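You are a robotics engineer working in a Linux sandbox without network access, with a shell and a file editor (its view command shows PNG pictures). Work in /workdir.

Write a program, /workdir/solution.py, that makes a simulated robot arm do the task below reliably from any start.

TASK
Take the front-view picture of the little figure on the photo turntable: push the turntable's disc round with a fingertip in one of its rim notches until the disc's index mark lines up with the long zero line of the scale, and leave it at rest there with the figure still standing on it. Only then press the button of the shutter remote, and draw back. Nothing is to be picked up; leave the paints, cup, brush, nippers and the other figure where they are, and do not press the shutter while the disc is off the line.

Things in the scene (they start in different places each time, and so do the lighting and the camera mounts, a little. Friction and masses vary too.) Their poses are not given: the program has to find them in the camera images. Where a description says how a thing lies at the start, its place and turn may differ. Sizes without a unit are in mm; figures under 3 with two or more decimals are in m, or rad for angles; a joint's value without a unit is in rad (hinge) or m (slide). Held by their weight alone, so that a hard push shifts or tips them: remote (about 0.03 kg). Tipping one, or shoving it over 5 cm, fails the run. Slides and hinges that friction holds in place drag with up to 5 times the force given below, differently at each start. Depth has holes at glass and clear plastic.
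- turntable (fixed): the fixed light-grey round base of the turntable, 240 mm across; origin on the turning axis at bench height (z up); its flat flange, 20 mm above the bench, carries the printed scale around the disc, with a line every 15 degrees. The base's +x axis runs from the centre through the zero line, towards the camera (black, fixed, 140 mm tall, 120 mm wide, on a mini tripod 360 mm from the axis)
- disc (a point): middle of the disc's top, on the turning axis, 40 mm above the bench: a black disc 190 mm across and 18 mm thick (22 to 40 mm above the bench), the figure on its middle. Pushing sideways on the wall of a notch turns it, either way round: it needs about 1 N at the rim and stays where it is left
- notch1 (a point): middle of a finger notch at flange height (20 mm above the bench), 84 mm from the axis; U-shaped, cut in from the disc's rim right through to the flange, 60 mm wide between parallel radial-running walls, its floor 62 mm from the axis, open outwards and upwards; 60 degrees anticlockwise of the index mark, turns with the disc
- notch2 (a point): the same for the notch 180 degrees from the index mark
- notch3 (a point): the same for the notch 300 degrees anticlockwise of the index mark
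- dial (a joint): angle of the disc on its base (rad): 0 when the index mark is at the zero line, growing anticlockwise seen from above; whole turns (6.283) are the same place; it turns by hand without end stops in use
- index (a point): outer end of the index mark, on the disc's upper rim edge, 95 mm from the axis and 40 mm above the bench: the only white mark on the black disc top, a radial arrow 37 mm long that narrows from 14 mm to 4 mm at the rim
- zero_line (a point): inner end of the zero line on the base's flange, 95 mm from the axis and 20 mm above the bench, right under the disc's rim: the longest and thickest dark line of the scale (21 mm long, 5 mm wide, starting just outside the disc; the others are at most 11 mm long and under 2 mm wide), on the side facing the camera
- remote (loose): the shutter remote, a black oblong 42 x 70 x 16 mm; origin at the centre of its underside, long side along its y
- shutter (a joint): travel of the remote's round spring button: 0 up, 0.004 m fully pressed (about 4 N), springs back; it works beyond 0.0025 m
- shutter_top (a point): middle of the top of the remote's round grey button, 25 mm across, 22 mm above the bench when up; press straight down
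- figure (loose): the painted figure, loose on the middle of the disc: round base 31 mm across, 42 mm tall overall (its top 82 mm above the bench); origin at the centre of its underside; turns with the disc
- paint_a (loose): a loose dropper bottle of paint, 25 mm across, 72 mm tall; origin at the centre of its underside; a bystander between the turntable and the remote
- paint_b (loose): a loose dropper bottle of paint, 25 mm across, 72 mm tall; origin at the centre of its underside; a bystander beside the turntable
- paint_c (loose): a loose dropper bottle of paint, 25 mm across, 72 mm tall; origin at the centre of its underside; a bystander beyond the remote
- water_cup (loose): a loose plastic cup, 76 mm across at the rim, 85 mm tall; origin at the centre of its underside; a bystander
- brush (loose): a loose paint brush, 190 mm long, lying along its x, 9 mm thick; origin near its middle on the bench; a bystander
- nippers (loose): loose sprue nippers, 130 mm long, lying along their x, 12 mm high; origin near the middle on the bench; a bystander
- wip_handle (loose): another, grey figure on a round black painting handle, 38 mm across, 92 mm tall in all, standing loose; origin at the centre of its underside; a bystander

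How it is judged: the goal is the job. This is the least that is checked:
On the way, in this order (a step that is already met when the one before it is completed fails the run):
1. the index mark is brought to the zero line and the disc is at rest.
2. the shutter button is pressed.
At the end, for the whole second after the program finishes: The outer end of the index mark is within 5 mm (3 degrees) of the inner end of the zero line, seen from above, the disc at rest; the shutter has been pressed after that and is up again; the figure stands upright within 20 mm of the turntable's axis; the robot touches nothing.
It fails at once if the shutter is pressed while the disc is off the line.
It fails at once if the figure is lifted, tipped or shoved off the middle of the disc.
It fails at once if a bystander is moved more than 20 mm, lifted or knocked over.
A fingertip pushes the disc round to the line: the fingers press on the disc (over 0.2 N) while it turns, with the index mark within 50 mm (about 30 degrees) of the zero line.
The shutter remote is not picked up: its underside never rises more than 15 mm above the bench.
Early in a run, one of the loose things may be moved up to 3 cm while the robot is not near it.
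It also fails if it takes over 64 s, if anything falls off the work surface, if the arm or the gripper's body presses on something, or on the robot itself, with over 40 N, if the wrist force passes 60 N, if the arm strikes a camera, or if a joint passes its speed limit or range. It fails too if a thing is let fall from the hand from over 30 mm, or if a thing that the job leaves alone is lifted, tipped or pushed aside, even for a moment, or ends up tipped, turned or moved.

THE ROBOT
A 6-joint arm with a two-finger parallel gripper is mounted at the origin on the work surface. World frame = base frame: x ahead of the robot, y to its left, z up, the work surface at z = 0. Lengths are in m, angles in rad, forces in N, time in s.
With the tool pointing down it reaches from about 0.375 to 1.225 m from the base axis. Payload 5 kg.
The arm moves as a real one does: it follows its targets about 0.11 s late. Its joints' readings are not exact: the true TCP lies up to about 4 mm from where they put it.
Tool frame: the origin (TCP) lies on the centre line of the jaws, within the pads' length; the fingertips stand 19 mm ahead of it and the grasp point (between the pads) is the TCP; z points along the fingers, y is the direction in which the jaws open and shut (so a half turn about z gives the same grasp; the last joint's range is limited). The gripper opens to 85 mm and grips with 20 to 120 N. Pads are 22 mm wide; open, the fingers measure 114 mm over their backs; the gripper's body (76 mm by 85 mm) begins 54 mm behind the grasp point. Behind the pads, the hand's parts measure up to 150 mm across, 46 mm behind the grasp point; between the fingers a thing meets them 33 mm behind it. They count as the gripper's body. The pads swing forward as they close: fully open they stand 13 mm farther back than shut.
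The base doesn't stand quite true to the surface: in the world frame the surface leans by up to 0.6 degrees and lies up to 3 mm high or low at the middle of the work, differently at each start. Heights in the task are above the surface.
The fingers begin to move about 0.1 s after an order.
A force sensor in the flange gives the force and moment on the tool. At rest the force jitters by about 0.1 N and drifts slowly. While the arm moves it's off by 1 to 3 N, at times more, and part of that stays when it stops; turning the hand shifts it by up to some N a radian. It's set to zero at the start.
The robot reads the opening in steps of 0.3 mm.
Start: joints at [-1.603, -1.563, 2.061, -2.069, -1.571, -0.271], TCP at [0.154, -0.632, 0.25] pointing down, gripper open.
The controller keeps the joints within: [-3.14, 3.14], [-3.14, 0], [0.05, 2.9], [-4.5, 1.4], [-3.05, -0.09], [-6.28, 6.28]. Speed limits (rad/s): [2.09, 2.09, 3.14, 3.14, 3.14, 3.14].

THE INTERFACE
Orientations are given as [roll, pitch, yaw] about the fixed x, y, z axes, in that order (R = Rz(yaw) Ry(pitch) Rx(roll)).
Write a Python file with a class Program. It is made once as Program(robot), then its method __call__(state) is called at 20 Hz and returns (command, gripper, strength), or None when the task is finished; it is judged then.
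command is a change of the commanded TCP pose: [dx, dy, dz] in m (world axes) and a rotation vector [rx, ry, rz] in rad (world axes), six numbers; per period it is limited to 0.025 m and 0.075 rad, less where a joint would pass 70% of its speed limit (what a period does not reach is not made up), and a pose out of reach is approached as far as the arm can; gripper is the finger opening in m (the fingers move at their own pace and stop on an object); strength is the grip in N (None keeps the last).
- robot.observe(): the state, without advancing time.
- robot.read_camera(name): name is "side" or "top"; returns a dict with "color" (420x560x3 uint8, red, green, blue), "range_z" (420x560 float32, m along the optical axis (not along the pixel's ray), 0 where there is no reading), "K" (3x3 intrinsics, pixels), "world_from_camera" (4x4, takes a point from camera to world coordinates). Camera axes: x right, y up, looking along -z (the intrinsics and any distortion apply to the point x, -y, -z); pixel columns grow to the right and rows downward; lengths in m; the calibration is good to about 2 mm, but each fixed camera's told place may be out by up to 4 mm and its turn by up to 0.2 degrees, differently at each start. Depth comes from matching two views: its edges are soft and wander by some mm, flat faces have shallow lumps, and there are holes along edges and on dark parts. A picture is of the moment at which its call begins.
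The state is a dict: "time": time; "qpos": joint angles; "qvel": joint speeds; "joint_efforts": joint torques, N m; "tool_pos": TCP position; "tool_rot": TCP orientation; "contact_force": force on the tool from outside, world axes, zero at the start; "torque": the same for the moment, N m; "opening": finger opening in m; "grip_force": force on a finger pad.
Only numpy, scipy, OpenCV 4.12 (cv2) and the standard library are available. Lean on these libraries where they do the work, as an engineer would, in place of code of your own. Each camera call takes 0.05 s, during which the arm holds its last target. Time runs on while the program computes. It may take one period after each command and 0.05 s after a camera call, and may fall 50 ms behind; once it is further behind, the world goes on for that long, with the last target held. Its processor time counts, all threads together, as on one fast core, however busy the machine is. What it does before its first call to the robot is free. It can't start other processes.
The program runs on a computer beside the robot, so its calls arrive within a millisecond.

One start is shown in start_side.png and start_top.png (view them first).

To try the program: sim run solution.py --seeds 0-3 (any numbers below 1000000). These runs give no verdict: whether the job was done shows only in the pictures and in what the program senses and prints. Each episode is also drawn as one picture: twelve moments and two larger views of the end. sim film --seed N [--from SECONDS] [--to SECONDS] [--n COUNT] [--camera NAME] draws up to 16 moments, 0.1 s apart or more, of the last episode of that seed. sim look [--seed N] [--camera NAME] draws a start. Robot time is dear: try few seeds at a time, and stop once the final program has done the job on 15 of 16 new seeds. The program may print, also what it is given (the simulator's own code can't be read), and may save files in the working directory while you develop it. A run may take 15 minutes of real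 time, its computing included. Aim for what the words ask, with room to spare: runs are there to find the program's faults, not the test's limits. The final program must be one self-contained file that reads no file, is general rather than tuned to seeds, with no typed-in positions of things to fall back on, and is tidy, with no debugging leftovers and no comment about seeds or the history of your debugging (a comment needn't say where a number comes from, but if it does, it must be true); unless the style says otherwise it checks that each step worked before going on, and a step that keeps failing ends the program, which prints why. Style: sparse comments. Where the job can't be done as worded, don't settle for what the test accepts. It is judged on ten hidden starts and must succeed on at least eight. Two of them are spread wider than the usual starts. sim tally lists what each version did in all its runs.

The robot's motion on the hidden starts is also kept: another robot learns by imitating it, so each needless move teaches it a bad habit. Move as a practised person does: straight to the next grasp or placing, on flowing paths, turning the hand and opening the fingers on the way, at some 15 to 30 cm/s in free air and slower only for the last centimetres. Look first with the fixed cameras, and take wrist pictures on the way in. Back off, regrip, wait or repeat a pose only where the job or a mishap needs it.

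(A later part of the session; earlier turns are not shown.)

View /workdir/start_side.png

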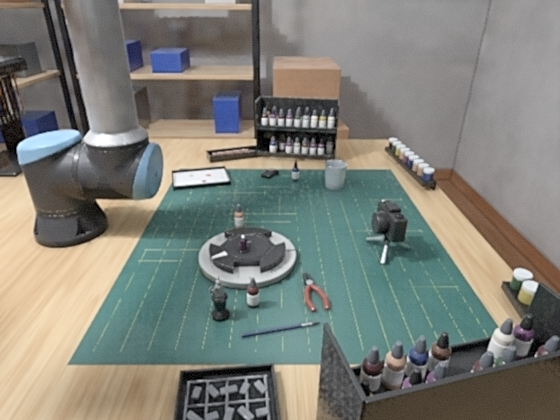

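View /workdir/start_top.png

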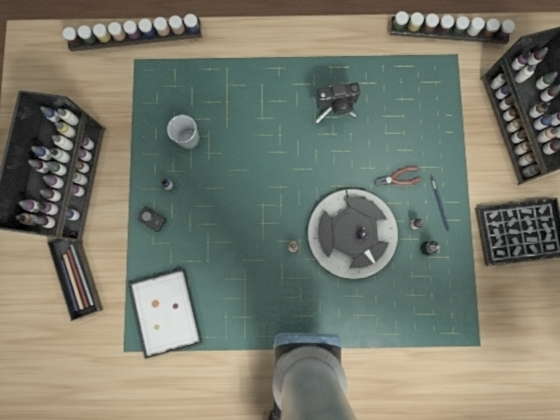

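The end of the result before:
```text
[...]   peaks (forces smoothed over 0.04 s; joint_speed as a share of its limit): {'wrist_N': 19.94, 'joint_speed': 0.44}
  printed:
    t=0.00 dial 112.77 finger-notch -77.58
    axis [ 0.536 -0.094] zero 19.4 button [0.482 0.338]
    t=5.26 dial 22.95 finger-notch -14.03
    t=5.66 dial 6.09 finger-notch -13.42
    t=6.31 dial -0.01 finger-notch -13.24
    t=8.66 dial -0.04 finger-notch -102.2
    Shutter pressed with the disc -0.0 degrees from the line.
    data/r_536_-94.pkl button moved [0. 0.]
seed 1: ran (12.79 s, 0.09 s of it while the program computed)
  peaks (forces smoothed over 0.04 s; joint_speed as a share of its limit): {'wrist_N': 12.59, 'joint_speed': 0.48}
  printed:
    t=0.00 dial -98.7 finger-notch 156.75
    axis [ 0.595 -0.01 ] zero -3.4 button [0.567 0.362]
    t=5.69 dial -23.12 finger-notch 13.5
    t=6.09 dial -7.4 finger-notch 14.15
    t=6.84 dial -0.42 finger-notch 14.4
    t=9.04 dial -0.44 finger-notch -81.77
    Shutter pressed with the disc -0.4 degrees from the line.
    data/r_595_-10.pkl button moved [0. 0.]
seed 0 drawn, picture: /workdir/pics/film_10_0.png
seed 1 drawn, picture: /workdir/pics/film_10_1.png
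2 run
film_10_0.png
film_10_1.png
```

View /workdir/pics/film_10_0.png

```bash
cd /workdir; cat > an.py <<'E'
import pickle,sys,cv2,numpy as np
np.set_printoptions(precision=1,suppress=True,linewidth=150)
d=pickle.load(open(sys.argv[1],'rb'));prev=None
for st,tg,yaw,n in d['log']:
    tip=st['tool_pos']-[0,0,.019];b=np.r_[tip[:2],1]@d['bench']
    v=0 if prev is None else np.linalg.norm(tip-prev[0])/(st['time']-prev[1]);prev=tip,st['time']
    if len(sys.argv)<3 or sys.argv[2] in n: print('%.2f'%st['time'],n[-1:] ,tip*1e3,'h%.1f'%((tip[2]-b)*1e3),'v%.0f'%(v*1e3),(tg-tip)*1e3,st['contact_force'],'%.1f'%(st['opening']*1e3))
ims=[c['color'][...,::-1] for _,_,c in d['shots']]
ims+=[ims[0]*0]*(-len(ims)%3)
cv2.imwrite('a.png',np.vstack([np.hstack(ims[i:i+3]) for i in range(0,len(ims),3)]))
E
python3 an.py data/r_536_-94.pkl
```

View /workdir/a.png

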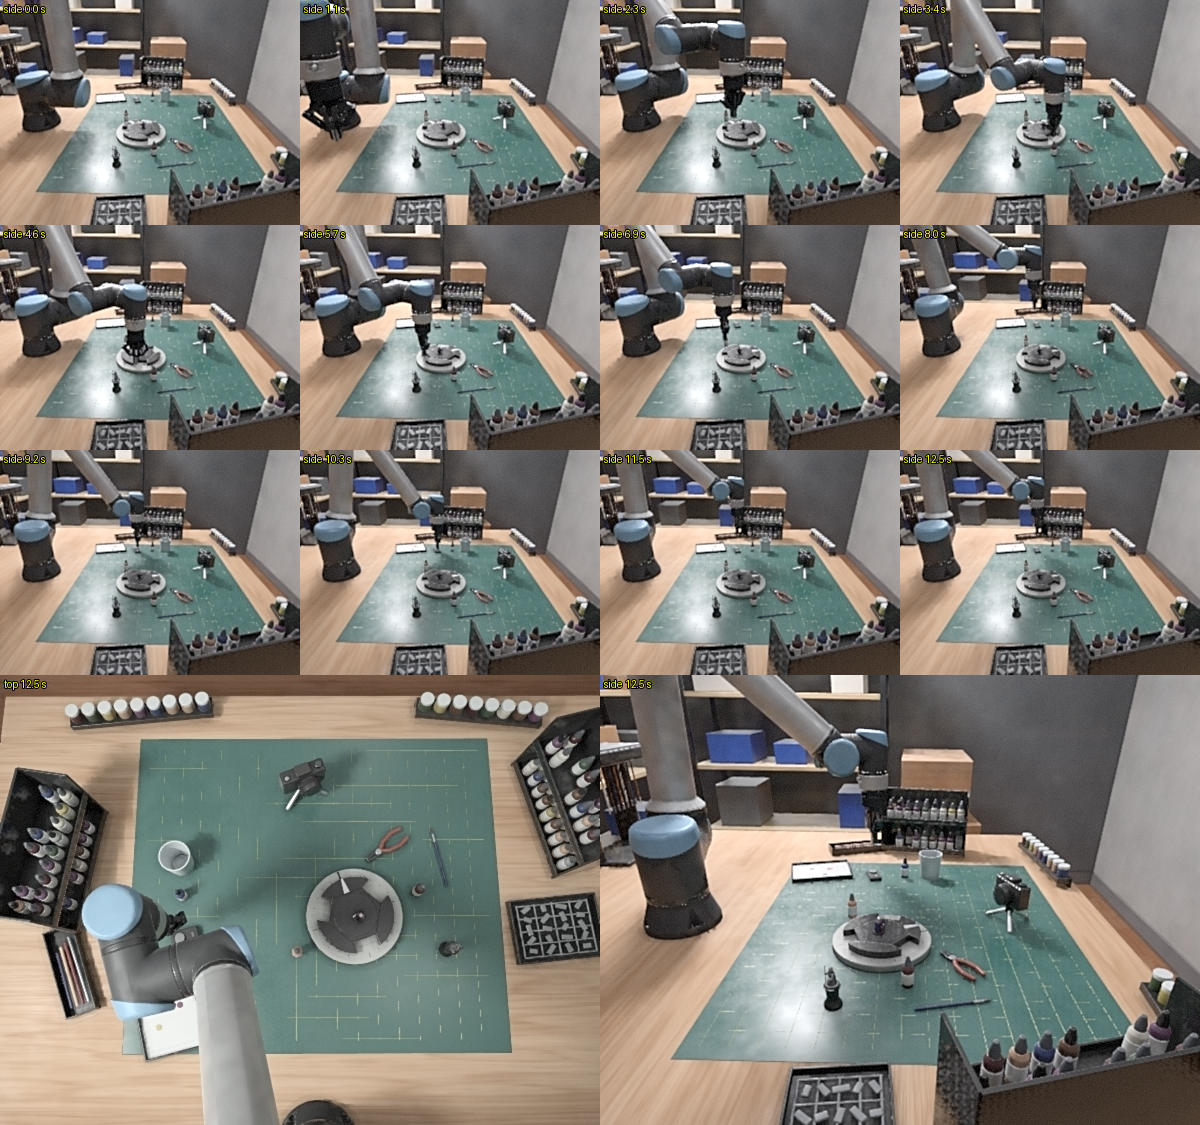

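```text
0.00 ['until_bump'] [ 153.7 -631.6  231.3] h230.8 v0 [ 1.   1.1 -0. ] [0. 0. 0.] 85.4
0.26 ['until_bump'] [ 153.8 -631.5  231.3] h230.8 v0 [ 2.6  2.9 -0. ] [-0.3  0.1  0.1] 85.4
0.31 ['until_bump'] [ 154.2 -631.1  231.3] h230.8 v11 [ 5.5  6.  -0. ] [-0.6 -0.6  0.2] 85.4
0.36 ['until_bump'] [ 155.2 -630.   231.3] h230.8 v30 [ 9.2 10.  -0. ] [-1.2 -0.7  0.4] 80.0
0.41 ['until_bump'] [ 157.2 -627.8  231.3] h230.8 v59 [13.1 14.2 -0. ] [-2.  -1.4  0.4] 73.2
0.46 ['until_bump'] [ 160.5 -624.4  231.3] h230.7 v95 [17.2 18.7 -0.1] [-1.2 -1.3  0.3] 66.4
0.51 ['until_bump'] [ 165.  -619.4  231.2] h230.6 v134 [21.3 23.1 -0.1] [-1.9 -0.6 -0.4] 59.0
0.56 ['until_bump'] [ 170.9 -613.1  231.3] h230.6 v173 [25.3 27.4 -0.2] [-2.2 -0.1 -1. ] 51.7
0.61 ['until_bump'] [ 178.1 -605.4  231.2] h230.6 v211 [28.1 30.6 -0.3] [-2.3 -0.8  0.3] 44.1
0.66 ['until_bump'] [ 186.6 -596.3  231.2] h230.5 v249 [29.7 32.4 -0.5] [-1.6 -0.2  0.2] 36.2
0.71 ['until_bump'] [ 196.  -586.2  231.1] h230.3 v275 [30.4 33.3 -0.6] [-2.6 -1.2  0.6] 28.3
0.76 ['until_bump'] [ 205.8 -575.7  230.9] h230.1 v288 [30.7 33.6 -0.8] [-3.3 -2.   1.4] 20.1
0.81 ['until_bump'] [ 215.8 -564.9  230.7] h229.9 v294 [30.8 33.7 -1. ] [-2.2 -0.9 -0.4] 12.2
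0.86 ['until_bump'] [ 225.9 -554.1  230.5] h229.6 v296 [30.8 33.8 -1.2] [ 0.1 -2.4 -0.1] 4.6
0.91 ['until_bump'] [ 235.9 -543.2  230.2] h229.2 v297 [30.8 33.8 -1.3] [-1.1 -1.1 -1.3] 0.3
0.96 ['until_bump'] [ 246.  -532.3  229.8] h228.8 v297 [30.8 33.8 -1.5] [-2.4 -1.2 -0.2] 0.0
1.01 ['until_bump'] [ 256.1 -521.4  229.4] h228.3 v297 [30.8 33.8 -1.7] [-0.2  0.4 -0.7] 0.0
1.06 ['until_bump'] [ 266.2 -510.5  228.9] h227.8 v297 [30.8 33.8 -2. ] [-1.7  1.  -0.1] 0.0
1.11 ['until_bump'] [ 276.2 -499.7  228.4] h227.2 v297 [30.8 33.8 -2.2] [-1.2  0.6 -0.3] 0.0
1.16 ['until_bump'] [ 286.3 -488.8  227.7] h226.5 v297 [30.8 33.8 -2.5] [-1.2  0.1 -0.1] 0.0
1.21 ['until_bump'] [ 296.4 -477.9  227. ] h225.8 v297 [30.7 33.8 -2.7] [-0.7  1.5 -0.6] 0.0
1.26 ['until_bump'] [ 306.4 -467.   226.2] h224.9 v297 [30.7 33.8 -3. ] [-2.9  0.1 -0.1] 0.0
1.31 ['until_bump'] [ 316.5 -456.2  225.4] h224.0 v297 [30.7 33.8 -3.3] [-4.8  0.7 -0.6] 0.0
1.36 ['until_bump'] [ 326.6 -445.3  224.4] h223.0 v297 [30.7 33.8 -3.7] [-2.8  2.5 -1.5] 0.0
1.41 ['until_bump'] [ 336.6 -434.4  223.3] h221.9 v297 [30.7 33.7 -4. ] [-3.1  1.5 -0.8] 0.0
1.46 ['until_bump'] [ 346.7 -423.6  222.1] h220.6 v297 [30.7 33.7 -4.4] [-3.2 -0.5 -1.2] 0.0
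1.51 ['until_bump'] [ 356.7 -412.7  220.8] h219.2 v297 [30.6 33.7 -4.8] [-2.2  0.6 -0.7] 0.0
1.56 ['until_bump'] [ 366.7 -401.9  219.4] h217.8 v297 [30.6 33.7 -5.2] [-5.   0.6  0.4] 0.0
1.61 ['until_bump'] [ 376.8 -391.1  217.8] h216.1 v297 [30.6 33.6 -5.7] [-3.9  1.9  1.2] 0.0
1.66 ['until_bump'] [ 386.8 -380.2  216.1] h214.4 v297 [30.5 33.6 -6.3] [-3.7 -0.3  1.1] 0.0
1.71 ['until_bump'] [ 396.8 -369.4  214.2] h212.5 v297 [30.5 33.5 -6.8] [-3.6  0.3 -0.1] 0.0
1.76 ['until_bump'] [ 406.7 -358.6  212.2] h210.4 v297 [30.4 33.5 -7.4] [-5.2  0.3 -1.2] 0.0
1.81 ['until_bump'] [ 416.7 -347.9  209.9] h208.1 v297 [30.3 33.4 -8.1] [-5.7  0.5 -1. ] 0.0
1.86 ['until_bump'] [ 426.6 -337.1  207.4] h205.5 v297 [30.3 33.3 -8.8] [-4.2 -2.1 -0.3] 0.0
1.91 ['until_bump'] [ 436.6 -326.4  204.8] h202.9 v296 [30.1 33.2 -9.6] [-5.  -1.2  0.4] 0.0
1.96 ['until_bump'] [ 446.4 -315.8  202. ] h200.0 v297 [ 30.   33.  -10.5] [-4.6 -2.2 -0.1] 0.0
2.01 ['until_bump'] [ 456.3 -305.1  198.8] h196.8 v296 [ 29.9  32.9 -11.5] [-5.3 -1.5  0.4] 0.0
2.06 ['until_bump'] [ 466.1 -294.5  195.4] h193.3 v297 [ 29.7  32.7 -12.6] [-6.1 -0.7  0.5] 0.0
2.11 ['until_bump'] [ 475.8 -284.   191.6] h189.5 v297 [ 29.4  32.4 -13.8] [-6.7 -0.5  0.7] 0.0
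2.16 ['until_bump'] [ 485.5 -273.6  187.5] h185.3 v297 [ 29.1  32.1 -15.1] [-8.  -0.7 -0.3] 0.0
2.21 ['until_bump'] [ 495.1 -263.2  183. ] h180.8 v297 [ 28.7  31.7 -16.6] [-9.5 -1.3  0.6] 0.0
2.26 ['until_bump'] [ 504.6 -252.9  178.1] h175.8 v296 [ 28.3  31.2 -18.3] [-6.3 -0.4  1.6] 0.0
2.31 ['until_bump'] [ 514.  -242.8  172.6] h170.3 v296 [ 27.7  30.6 -20.1] [-7.5  0.2  2. ] 0.0
2.36 ['until_bump'] [ 523.2 -232.9  166.7] h164.3 v296 [ 26.9  29.8 -22.2] [-8.2 -0.6  0. ] 0.0
2.41 ['until_bump'] [ 532.2 -223.2  160.1] h157.7 v296 [ 25.9  28.8 -24.5] [-6.4 -1.3  0.1] 0.0
2.46 ['until_bump'] [ 541.  -213.7  152.8] h150.3 v296 [ 24.7  27.5 -27.1] [-7.8 -1.1 -0.1] 0.0
2.51 ['until_bump'] [ 549.4 -204.6  144.8] h142.3 v296 [ 23.2  25.8 -29.9] [-9.  -2.4 -0.5] 0.0
2.56 ['until_bump'] [ 557.5 -195.9  135.9] h133.3 v296 [ 21.2  23.7 -32.8] [-7.8 -1.2  1.7] 0.0
2.61 ['until_bump'] [ 565.  -187.8  126.1] h123.5 v295 [ 18.6  20.9 -35.1] [-7.7 -1.7  0.2] 0.0
2.66 ['until_bump'] [ 571.8 -180.4  115.4] h112.7 v294 [ 15.1  17.2 -35.3] [-7.2 -0.9  0.7] 0.0
2.71 ['until_bump'] [ 577.8 -174.   103.9] h101.3 v288 [ 11.5  13.2 -33.4] [-7.5  0.2 -0.9] 0.0
2.76 ['until_bump'] [ 582.4 -168.7   92.5] h89.8 v268 [  8.3   9.5 -29.8] [-5.9  1.  -1.6] 0.0
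2.81 ['until_bump'] [ 585.9 -164.7   81.8] h79.1 v239 [  5.7   6.4 -25.2] [-6.9 -0.9 -0.9] 0.0
2.86 ['until_bump'] [ 588.3 -161.8   72.4] h69.7 v203 [  3.7   4.1 -19.9] [-7.5 -1.5 -0.2] 0.0
2.91 ['until_bump'] [ 589.9 -159.9   64.5] h61.8 v166 [  2.4   2.4 -14.6] [-6.9 -1.9 -1. ] 0.0
2.96 ['until_bump'] [ 590.9 -158.7   58.3] h55.6 v127 [  1.6   1.4 -10.9] [-7.8 -1.  -0.2] 0.0
3.01 ['until_bump'] [ 591.5 -158.    53.8] h51.1 v92 [ 1.1  0.9 -8.9] [-8.7 -2.3 -0.1] 0.0
3.06 ['until_bump'] [ 592.  -157.6   50.6] h47.8 v67 [ 0.8  0.6 -8.1] [-7.3 -1.4  0.4] 0.0
3.11 ['until_bump'] [ 592.3 -157.3   47.7] h45.0 v57 [ 0.6  0.5 -7.7] [-7.  -0.5  0.2] 0.0
3.16 ['until_bump'] [ 592.6 -157.1   45.2] h42.5 v52 [ 0.4  0.4 -7.6] [-8.2 -1.7 -0.5] 0.0
3.21 ['until_bump'] [ 592.7 -157.    42.7] h40.0 v50 [ 0.3  0.3 -7.6] [-8.1 -1.9  0.1] 0.0
3.26 ['until_bump'] [ 592.9 -156.8   40.2] h37.5 v49 [ 0.2  0.2 -7.3] [-7.4 -1.2  0.6] 0.0
3.31 ['until_bump'] [ 593.  -156.8   37.8] h35.0 v49 [ 0.1  0.1 -6. ] [-7.4 -2.  -0.1] 0.0
3.36 ['push'] [ 593.  -156.7   35.4] h32.7 v47 [-0.7 -0.6 -3.7] [-8.1 -2.1 -0.3] 0.0
3.41 ['push'] [ 593.  -156.7   33.6] h30.8 v37 [-2.3 -2.  -1.8] [-8.5 -1.7 -0.1] 0.0
3.46 ['push'] [ 592.6 -157.    32.5] h29.7 v24 [-3.9 -3.3 -0.7] [-7.6 -0.7  0.4] 0.0
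3.51 ['push'] [ 591.8 -157.7   32. ] h29.3 v24 [-5.  -4.1 -0.3] [-6.8 -0.5 -0.7] 0.0
3.56 ['push'] [ 590.4 -158.9   31.8] h29.1 v36 [-5.7 -4.4 -0.1] [-6.7 -1.9 -0.3] 0.0
3.61 ['push'] [ 588.7 -160.3   31.7] h29.0 v44 [-6.1 -4.4 -0. ] [-7.1 -0.5 -1.6] 0.0
3.66 ['push'] [ 586.8 -161.7   31.7] h29.0 v47 [-6.3 -4.3 -0. ] [-7.1 -1.1 -0.8] 0.0
3.71 ['push'] [ 584.9 -163.2   31.7] h29.0 v49 [-6.5 -4.2 -0. ] [-6.4 -1.4 -0.2] 0.0
3.76 ['push'] [ 582.8 -164.6   31.7] h29.0 v50 [-6.6 -4.  -0. ] [-5.6 -0.6  0.4] 0.0
3.81 ['push'] [ 580.7 -165.9   31.7] h29.0 v50 [-6.7 -3.8 -0. ] [-5.4 -0.8 -0.9] 0.0
3.86 ['push'] [ 578.6 -167.2   31.7] h29.0 v50 [-6.8 -3.6 -0. ] [-5.2 -0.3 -0. ] 0.0
3.91 ['push'] [ 576.5 -168.4   31.7] h29.0 v48 [-7.  -3.4 -0.1] [-2.3  0.8 -1.3] -0.0
3.96 ['push'] [ 574.3 -169.6   31.8] h29.1 v49 [-7.2 -3.2 -0.1] [-2.7  0.8 -0.9] -0.0
4.01 ['push'] [ 572.1 -170.7   31.8] h29.1 v50 [-8.3 -3.3 -0.1] [-2.2  1.2 -0.8] -0.0
4.06 ['push'] [ 569.8 -171.7   31.8] h29.1 v51 [-10.4  -3.6  -0.1] [-1.4 -0.   0.4] -0.0
4.11 ['push'] [ 567.  -172.8   31.8] h29.1 v59 [-13.   -3.9  -0.1] [-0.3  0.1 -0. ] -0.0
4.16 ['push'] [ 563.6 -174.1   31.8] h29.1 v73 [-15.   -3.6  -0.1] [-0.1 -2.1 -1. ] -0.0
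4.21 ['push'] [ 559.3 -175.4   31.8] h29.2 v90 [-16.2  -2.9  -0.2] [ 1.3 -0.7  0.2] -0.0
4.26 ['push'] [ 554.4 -176.7   31.8] h29.2 v101 [-16.8  -2.   -0.2] [ 1.2 -1.8  0.9] -0.0
4.31 ['push'] [ 549.2 -177.6   31.9] h29.2 v106 [-17.1  -0.9  -0.2] [ 1.2 -0.6 -0.6] -0.0
4.36 ['push'] [ 543.8 -178.3   31.9] h29.2 v109 [-17.3   0.2  -0.2] [ 1.4 -1.  -0.7] -0.0
4.41 ['push'] [ 538.4 -178.6   31.9] h29.3 v110 [-17.3   1.3  -0.2] [1.1 0.1 0.8] -0.0
4.46 ['push'] [ 532.9 -178.6   31.9] h29.3 v110 [-17.2   2.4  -0.2] [ 3.8 -0.9 -0.3] -0.0
4.51 ['push'] [ 527.4 -178.2   31.9] h29.3 v110 [-17.    3.5  -0.3] [ 3.8 -2.  -0.1] -0.0
4.56 ['push'] [ 521.9 -177.5   31.9] h29.3 v110 [-16.8   4.6  -0.3] [ 4.8 -0.6 -0.5] -0.0
4.61 ['push'] [ 516.5 -176.4   32. ] h29.3 v110 [-16.4   5.7  -0.3] [ 4.7 -2.4  0.9] -0.0
4.66 ['push'] [ 511.2 -174.9   32. ] h29.3 v110 [-16.    6.7  -0.2] [ 5.6 -4.5  0.4] -0.0
4.71 ['push'] [ 506.  -173.1   32. ] h29.3 v110 [-15.6   7.7  -0.2] [ 4.7 -5.   1.5] -0.0
4.76 ['push'] [ 500.9 -171.    32. ] h29.3 v110 [-15.1   8.7  -0.2] [ 5.3 -5.3  1. ] -0.0
4.81 ['push'] [ 496.  -168.5   32. ] h29.3 v110 [-14.5   9.6  -0.2] [ 5.7 -6.4  0.5] -0.0
4.86 ['push'] [ 491.2 -165.7   32. ] h29.3 v110 [-13.9  10.5  -0.2] [ 6.9 -6.5  0.5] -0.0
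4.91 ['push'] [ 486.7 -162.6   32. ] h29.3 v110 [-13.2  11.4  -0.2] [ 8.1 -6.3  1.1] -0.0
4.96 ['push'] [ 482.3 -159.3   32. ] h29.3 v110 [-12.4  12.2  -0.2] [ 7.2 -6.6  1.6] -0.0
5.01 ['push'] [ 478.2 -155.6   32. ] h29.3 v111 [-11.6  12.9  -0.2] [ 8.5 -7.9  1. ] -0.0
5.06 ['push'] [ 474.3 -151.7   32. ] h29.2 v110 [-10.8  13.6  -0.2] [ 7.1 -9.1 -0.1] -0.0
5.11 ['push'] [ 470.6 -147.5   32.1] h29.2 v110 [-9.9 14.3 -0.2] [ 5.9 -8.9 -0.1] -0.0
5.16 ['push'] [ 467.3 -143.2   32.1] h29.2 v110 [-8.9 14.8 -0.1] [  5.7 -10.4  -1.3] -0.0
5.21 ['push'] [ 464.2 -138.6   32.1] h29.2 v110 [-7.6 14.5 -0.1] [  7.9 -11.3   0.2] -0.0
5.26 ['push'] [ 461.5 -133.8   32.1] h29.2 v109 [-6.1 13.3 -0.1] [  8.1 -11.2   1.7] -0.0
5.36 ['push'] [ 457.8 -126.4   32.1] h29.2 v83 [-3.4  8.8 -0.1] [  7.8 -10.4   2.7] -0.0
5.41 ['push'] [ 456.7 -123.8   32.1] h29.2 v56 [-3.   8.8 -0.1] [  6.9 -10.6   0.7] -0.0
5.46 ['push'] [ 455.7 -121.    32.1] h29.2 v60 [-2.5  8.2 -0.1] [  6.7 -12.2   2.1] -0.0
5.51 ['push'] [ 454.8 -118.2   32.1] h29.2 v59 [-2.   7.3 -0.1] [  7.2 -12.7   2.3] -0.0
5.56 ['push'] [ 454.  -115.6   32.1] h29.1 v53 [-1.6  6.4 -0.1] [  7.6 -12.    2.9] -0.0
5.61 ['push'] [ 453.4 -113.4   32.1] h29.1 v47 [-1.2  5.6 -0.1] [  7.7 -11.7   2.3] -0.0
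5.66 ['push'] [ 453.  -111.4   32.1] h29.1 v40 [-1.   4.6 -0.1] [  7.9 -12.3   2.1] -0.0
5.76 ['push'] [ 452.4 -108.8   32.1] h29.1 v27 [-0.5  2.8 -0.1] [  7.6 -13.2   2.1] -0.0
5.81 ['push'] [ 452.3 -107.9   32.1] h29.1 v17 [-0.5  2.8 -0.1] [  7.9 -12.6   1.7] -0.0
5.86 ['push'] [ 452.1 -107.1   32.1] h29.1 v17 [-0.4  2.6 -0.1] [  7.6 -13.1   1.7] -0.0
5.91 ['push'] [ 452.  -106.2   32.1] h29.1 v17 [-0.4  2.3 -0.1] [  7.5 -13.4   1.9] -0.0
5.96 ['push'] [ 451.9 -105.5   32.1] h29.1 v15 [-0.3  2.  -0.1] [  7.5 -13.1   1.7] -0.0
6.01 ['push'] [ 451.8 -104.8   32.1] h29.1 v13 [-0.2  1.7 -0.1] [  7.1 -12.8   2.2] -0.0
6.06 ['push'] [ 451.7 -104.3   32.1] h29.1 v11 [-0.2  1.5 -0.1] [  7.7 -13.2   1.7] -0.0
6.11 ['push'] [ 451.7 -103.8   32.2] h29.1 v10 [-0.2  1.2 -0.1] [  7.4 -13.2   1.8] -0.0
6.16 ['hold'] [ 451.6 -103.4   32.2] h29.1 v8 [-0.1  0.8 -0.1] [  7.3 -13.2   1.7] -0.0
6.21 ['hold'] [ 451.6 -103.    32.2] h29.1 v7 [-0.1  0.5 -0.1] [  7.2 -13.6   1.6] -0.0
6.26 ['hold'] [ 451.5 -102.9   32.1] h29.1 v4 [-0.1  0.3 -0.1] [  7.2 -13.6   1.6] -0.0
6.31 ['until_bump'] [ 451.5 -102.8   32.2] h29.1 v2 [ 0.  -0.4  0.7] [  7.2 -13.6   1.3] -0.0
6.41 ['until_bump'] [ 451.5 -102.8   32.2] h29.1 v0 [ 0.2 -1.3  3.4] [  7.7 -13.2   1.1] -0.0
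6.46 ['until_bump'] [ 451.5 -102.9   32.5] h29.4 v7 [ 0.5 -1.8  7.9] [  8.5 -11.9  -1.3] -0.0
6.51 ['until_bump'] [ 451.5 -103.3   33.7] h30.7 v26 [ 0.8 -1.2 13.5] [  7.4 -11.5  -1.4] -0.0
6.56 ['until_bump'] [ 451.6 -103.9   36.6] h33.6 v58 [ 1.   0.7 19.3] [  7.2 -12.4  -1.9] 0.0
6.61 ['until_bump'] [ 451.8 -104.1   41.3] h38.3 v94 [ 1.2  3.9 25. ] [  8.2 -11.4  -1.9] 0.0
6.66 ['until_bump'] [ 452.1 -103.7   47.9] h44.8 v132 [ 1.4  8.6 30. ] [ 10.1 -11.5  -1.5] 0.0
6.71 ['until_bump'] [ 452.5 -102.2   56.3] h53.2 v171 [ 1.6 14.4 34.1] [  9.7 -12.   -0.5] 0.0
6.76 ['until_bump'] [453.1 -99.1  66.3] h63.2 v209 [ 1.8 20.3 35.9] [  8.1 -12.9  -0.6] 0.0
6.81 ['until_bump'] [453.7 -94.1  77.5] h74.4 v246 [ 1.9 25.4 35.5] [  9.1 -13.8  -0.9] 0.0
6.86 ['until_bump'] [454.5 -87.2  89.2] h86.1 v272 [ 1.9 29.7 33.5] [  9.1 -12.8   1.4] 0.0
6.91 ['until_bump'] [455.4 -78.7 100.6] h97.5 v286 [ 1.9 33.1 30.9] [  7.2 -11.2   1.2] 0.0
6.96 ['until_bump'] [456.2 -68.9 111.4] h108.2 v292 [ 1.9 35.9 28. ] [  7.8 -12.4   0.9] 0.0
7.01 ['until_bump'] [457.  -58.  121.2] h117.9 v294 [ 2.  38.  25.1] [  8.3 -12.4   1.4] 0.0
7.06 ['until_bump'] [457.8 -46.2 130.1] h126.8 v295 [ 2.  39.8 22.3] [  8.  -12.    1.3] 0.0
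7.11 ['until_bump'] [458.7 -33.8 138.1] h134.7 v296 [ 2.1 41.2 19.7] [  8.  -10.7   1.2] 0.0
7.16 ['until_bump'] [459.6 -20.8 145.1] h141.7 v296 [ 2.2 42.3 17.2] [ 9.3 -9.6  2.9] 0.0
7.21 ['until_bump'] [460.4  -7.4 151.4] h147.9 v296 [ 2.2 43.2 14.8] [  7.9 -11.3   0.9] 0.0
7.26 ['until_bump'] [461.3   6.3 156.8] h153.2 v296 [ 2.3 43.9 12.5] [  8.1 -10.5  -0.1] 0.0
7.31 ['until_bump'] [462.2  20.3 161.5] h157.8 v296 [ 2.3 44.5 10.3] [  9.  -11.    0.6] 0.0
7.36 ['until_bump'] [463.2  34.6 165.4] h161.7 v296 [ 2.3 45.   8.2] [  9.2 -11.6   1.3] 0.0
7.41 ['until_bump'] [464.1  49.  168.6] h164.8 v296 [ 2.4 45.3  6.2] [  7.6 -10.3   1. ] 0.0
7.46 ['until_bump'] [465.   63.5 171.1] h167.3 v296 [ 2.4 45.5  4.3] [ 8.1 -9.7  0.8] 0.0
7.51 ['until_bump'] [466.   78.2 173.1] h169.1 v296 [ 2.4 45.7  2.4] [  7.9 -10.8  -0.1] 0.0
7.56 ['until_bump'] [466.9  92.9 174.4] h170.4 v296 [ 2.4 45.8  0.4] [  9.3 -10.8  -0.1] 0.0
7.61 ['until_bump'] [467.8 107.7 175.1] h171.0 v296 [ 2.4 45.8 -1.4] [  8.2 -11.4  -0.6] 0.0
7.66 ['until_bump'] [468.8 122.4 175.1] h171.0 v296 [ 2.4 45.7 -3.3] [  7.6 -11.8   0.2] 0.0
7.71 ['until_bump'] [469.7 137.2 174.6] h170.4 v296 [ 2.4 45.5 -5.2] [  8.  -10.1   0.3] 0.0
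7.76 ['until_bump'] [470.7 152.  173.5] h169.2 v296 [ 2.4 45.3 -7.1] [  7.9 -10.6   1.5] 0.0
7.81 ['until_bump'] [471.6 166.6 171.7] h167.4 v296 [ 2.3 45.  -9.1] [  9.5 -10.5  -0.2] 0.0
7.86 ['until_bump'] [472.6 181.2 169.4] h165.0 v296 [  2.3  44.5 -11.1] [  9.6 -11.1   2.1] 0.0
7.91 ['until_bump'] [473.5 195.7 166.4] h161.9 v296 [  2.3  43.9 -13.2] [ 8.1 -9.1  2. ] 0.0
7.96 ['until_bump'] [474.4 210.  162.8] h158.2 v296 [  2.2  43.2 -15.4] [  8.2 -10.8   0.5] 0.0
8.01 ['until_bump'] [475.3 224.2 158.4] h153.8 v296 [  2.1  42.3 -17.8] [  7.8 -12.2   0.3] 0.0
8.06 ['until_bump'] [476.2 238.1 153.4] h148.6 v296 [  2.1  41.1 -20.3] [  8.6 -10.5  -0.2] 0.0
8.11 ['until_bump'] [477.1 251.6 147.5] h142.8 v296 [  1.9  39.6 -23. ] [  8.4 -11.4   1.8] 0.0
8.16 ['until_bump'] [477.9 264.8 140.9] h136.0 v296 [  1.8  37.8 -26. ] [  7.2 -11.4   0.9] 0.0
8.21 ['until_bump'] [478.7 277.5 133.3] h128.4 v296 [  1.6  35.3 -29.1] [ 6.4 -9.7  1.9] 0.0
8.26 ['until_bump'] [479.5 289.6 124.8] h119.9 v296 [  1.4  32.2 -32.4] [ 10.1 -11.5   0.9] 0.0
8.31 ['until_bump'] [480.2 300.8 115.3] h110.3 v295 [  1.1  27.9 -34.9] [  8.3 -11.4   1. ] 0.0
8.36 ['until_bump'] [480.9 311.  104.7] h99.6 v294 [  0.8  22.3 -35.4] [  8.  -12.9   1.3] 0.0
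8.41 ['until_bump'] [481.4 319.7  93.4] h88.3 v286 [  0.5  16.3 -33.7] [  8.5 -10.6   1.1] 0.0
8.46 ['until_bump'] [481.7 326.6  81.9] h76.8 v267 [  0.3  10.9 -30.2] [ 7.8 -9.9  0.6] 0.0
8.51 ['until_bump'] [481.8 331.4  71.1] h65.9 v237 [  0.2   6.7 -25.5] [ 8.1 -8.  -0.5] 0.0
8.56 ['until_bump'] [481.8 334.6  61.5] h56.4 v202 [  0.2   3.7 -20.1] [  8.7 -11.1  -0.4] 0.0
8.61 ['until_bump'] [481.8 336.5  53.5] h48.3 v164 [  0.2   1.9 -14.3] [  8.4 -11.8  -1.8] 0.0
8.66 ['press'] [481.8 337.4  47.4] h42.1 v125 [ 0.2  0.9 -9.4] [  8.5 -12.4  -1.7] 0.0
8.76 ['press'] [481.7 338.1  40.7] h35.5 v67 [ 0.3  0.3 -3.3] [  9.5 -10.5  -0. ] 0.0
8.81 ['press'] [481.8 338.2  39.2] h34.0 v29 [ 0.2  0.1 -2.5] [  8.8 -11.    0. ] 0.0
8.86 ['press'] [481.9 338.3  38.2] h33.0 v20 [ 0.1  0.1 -2.1] [  8.4 -11.   -0.2] 0.0
8.91 ['press'] [481.9 338.3  37.5] h32.2 v15 [ 0.1  0.  -1.9] [  8.4 -11.3   0.6] 0.0
8.96 ['press'] [482.  338.3  36.8] h31.6 v13 [ 0.   0.  -1.9] [  8.6 -11.4   0.6] 0.0
9.01 ['press'] [482.  338.3  36.2] h31.0 v12 [ 0.   0.  -1.8] [  8.4 -11.1   0.8] 0.0
9.06 ['press'] [482.  338.3  35.6] h30.4 v12 [ 0.   0.  -1.8] [  8.  -11.2   0.5] 0.0
9.11 ['press'] [482.  338.3  35. ] h29.8 v12 [ 0.   0.  -1.8] [  8.  -11.4   0.6] 0.0
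9.16 ['press'] [482.  338.3  34.4] h29.2 v12 [-0.   0.  -1.8] [  8.7 -10.9   0.6] 0.0
9.21 ['press'] [482.  338.3  33.8] h28.6 v12 [-0.   0.  -1.8] [  8.  -11.6   0.3] 0.0
9.26 ['press'] [482.  338.3  33.2] h28.0 v12 [-0.   0.  -1.9] [  8.3 -11.2   0.8] 0.0
9.31 ['press'] [482.  338.3  32.6] h27.4 v12 [ 0.   0.  -1.9] [  8.5 -11.5   0.6] 0.0
9.36 ['press'] [482.  338.3  32. ] h26.8 v12 [ 0.   0.  -1.9] [  8.7 -10.5   0.5] 0.0
9.41 ['press'] [482.  338.3  31.4] h26.2 v12 [-0.   0.  -1.9] [  8.3 -10.9   1. ] 0.0
9.46 ['press'] [482.  338.3  30.8] h25.6 v12 [-0.   0.  -1.9] [  8.5 -11.1   0.7] 0.0
9.51 ['press'] [482.  338.3  30.2] h25.0 v12 [-0.   0.  -1.9] [  8.6 -10.8   0.1] 0.0
9.56 ['press'] [482.  338.3  29.6] h24.4 v12 [-0.   0.  -1.9] [  9.  -10.8   0.5] 0.0
9.61 ['press'] [482.  338.3  29. ] h23.8 v12 [-0.   0.  -1.9] [  9.1 -11.3   0.9] 0.0
9.66 ['press'] [482.  338.3  28.4] h23.2 v12 [-0.   0.  -1.9] [  8.7 -11.7   0.7] 0.0
9.71 ['press'] [482.  338.3  27.8] h22.6 v12 [-0.   0.  -1.9] [  8.5 -11.2   0.2] 0.0
9.76 ['press'] [482.  338.3  27.2] h22.0 v12 [ 0.   0.  -1.9] [  8.6 -11.5   0.6] 0.0
9.81 ['press'] [482.  338.3  26.6] h21.4 v12 [ 0.   0.  -1.9] [  8.4 -11.5   0.6] 0.0
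9.86 ['press'] [482.  338.3  26. ] h20.8 v12 [-0.   0.  -1.9] [  8.  -11.2   0.5] 0.0
9.91 ['press'] [482.  338.3  25.4] h20.2 v12 [-0.  -0.  -1.9] [  7.9 -11.2   1.9] 0.0
9.96 ['press'] [482.  338.4  24.9] h19.6 v11 [-0.  -0.  -1.9] [  8.  -11.5   2.4] 0.0
10.01 ['press'] [482.1 338.4  24.3] h19.1 v12 [-0.1 -0.  -1.9] [  7.6 -11.2   2.6] 0.0
10.06 ['press'] [482.1 338.4  23.7] h18.5 v12 [-0.1 -0.  -1.9] [  8.3 -10.5   3.3] 0.0
10.11 ['press'] [482.1 338.4  23.1] h17.9 v12 [-0.1 -0.  -1.9] [  7.4 -11.1   3.8] 0.0
10.16 ['press'] [482.1 338.4  22.5] h17.3 v11 [-0.1 -0.  -2. ] [  7.7 -10.7   3.9] -0.0
10.21 ['press'] [482.1 338.4  21.9] h16.7 v12 [-0.1 -0.  -2. ] [  7.4 -11.    4.2] -0.0
10.26 ['glide'] [482.2 338.4  21.4] h16.2 v11 [-0.2 -0.1 -0.6] [  4.3 -12.3  15. ] 0.0
10.31 ['glide'] [482.5 338.5  21.2] h16.0 v8 [-0.5 -0.2  2.3] [  3.4 -13.5  22.3] 0.0
10.36 ['glide'] [482.7 338.6  21.4] h16.2 v5 [-0.7 -0.2  6.6] [  5.4 -12.6  15.7] 0.0
10.41 ['glide'] [482.4 338.5  22.3] h17.1 v19 [-0.4 -0.1 11.8] [  8.7 -10.3   2.9] -0.0
10.46 ['glide'] [482.2 338.4  24.8] h19.5 v48 [-0.2 -0.  17.4] [  9.3 -10.6   0.1] -0.0
10.51 ['glide'] [481.9 338.3  28.9] h23.7 v82 [ 0.1  0.1 23.1] [  8.6 -11.5  -1.1] 0.0
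10.56 ['glide'] [481.8 338.2  34.8] h29.6 v119 [ 0.2  0.1 28.7] [  8.9 -11.   -1.2] 0.0
10.61 ['glide'] [481.8 338.2  42.6] h37.4 v156 [ 0.2  0.1 33.8] [  8.8 -12.3  -1.7] 0.0
10.66 ['glide'] [481.9 338.3  52.2] h47.0 v191 [ 0.1  0.1 35.8] [  9.9 -12.5  -0.6] 0.0
10.71 ['glide'] [482.  338.3  63.3] h58.1 v222 [ 0.   0.  34.5] [  8.9 -12.1   0.5] 0.0
10.76 ['glide'] [482.1 338.4  75. ] h69.7 v233 [-0.1 -0.  30.8] [  7.4 -12.3   1.6] 0.0
10.81 ['glide'] [482.3 338.4  86. ] h80.8 v221 [-0.3 -0.1 25.9] [  7.7 -12.5   0.8] 0.0
10.86 ['glide'] [482.4 338.5  95.8] h90.6 v195 [-0.4 -0.1 20.6] [  7.9 -11.9   0.4] 0.0
10.91 ['glide'] [482.4 338.5 103.9] h98.7 v163 [-0.4 -0.1 15.2] [ 10.  -11.8   0.5] 0.0
10.96 ['glide'] [482.4 338.5 110.3] h105.1 v128 [-0.4 -0.1  9.7] [  9.7 -11.    0.1] 0.0
11.01 ['hold'] [482.4 338.5 114.9] h109.7 v92 [-0.4 -0.1  5. ] [  8.7 -11.2   0.7] 0.0
11.06 ['hold'] [482.3 338.5 117.8] h112.6 v57 [-0.3 -0.1  2.2] [  9.1 -11.1   0.6] 0.0
11.11 ['run'] [482.3 338.5 119.2] h114.0 v29 [-0.3 -0.1  0.8] [  8.2 -11.3  -0.2] 0.0
```

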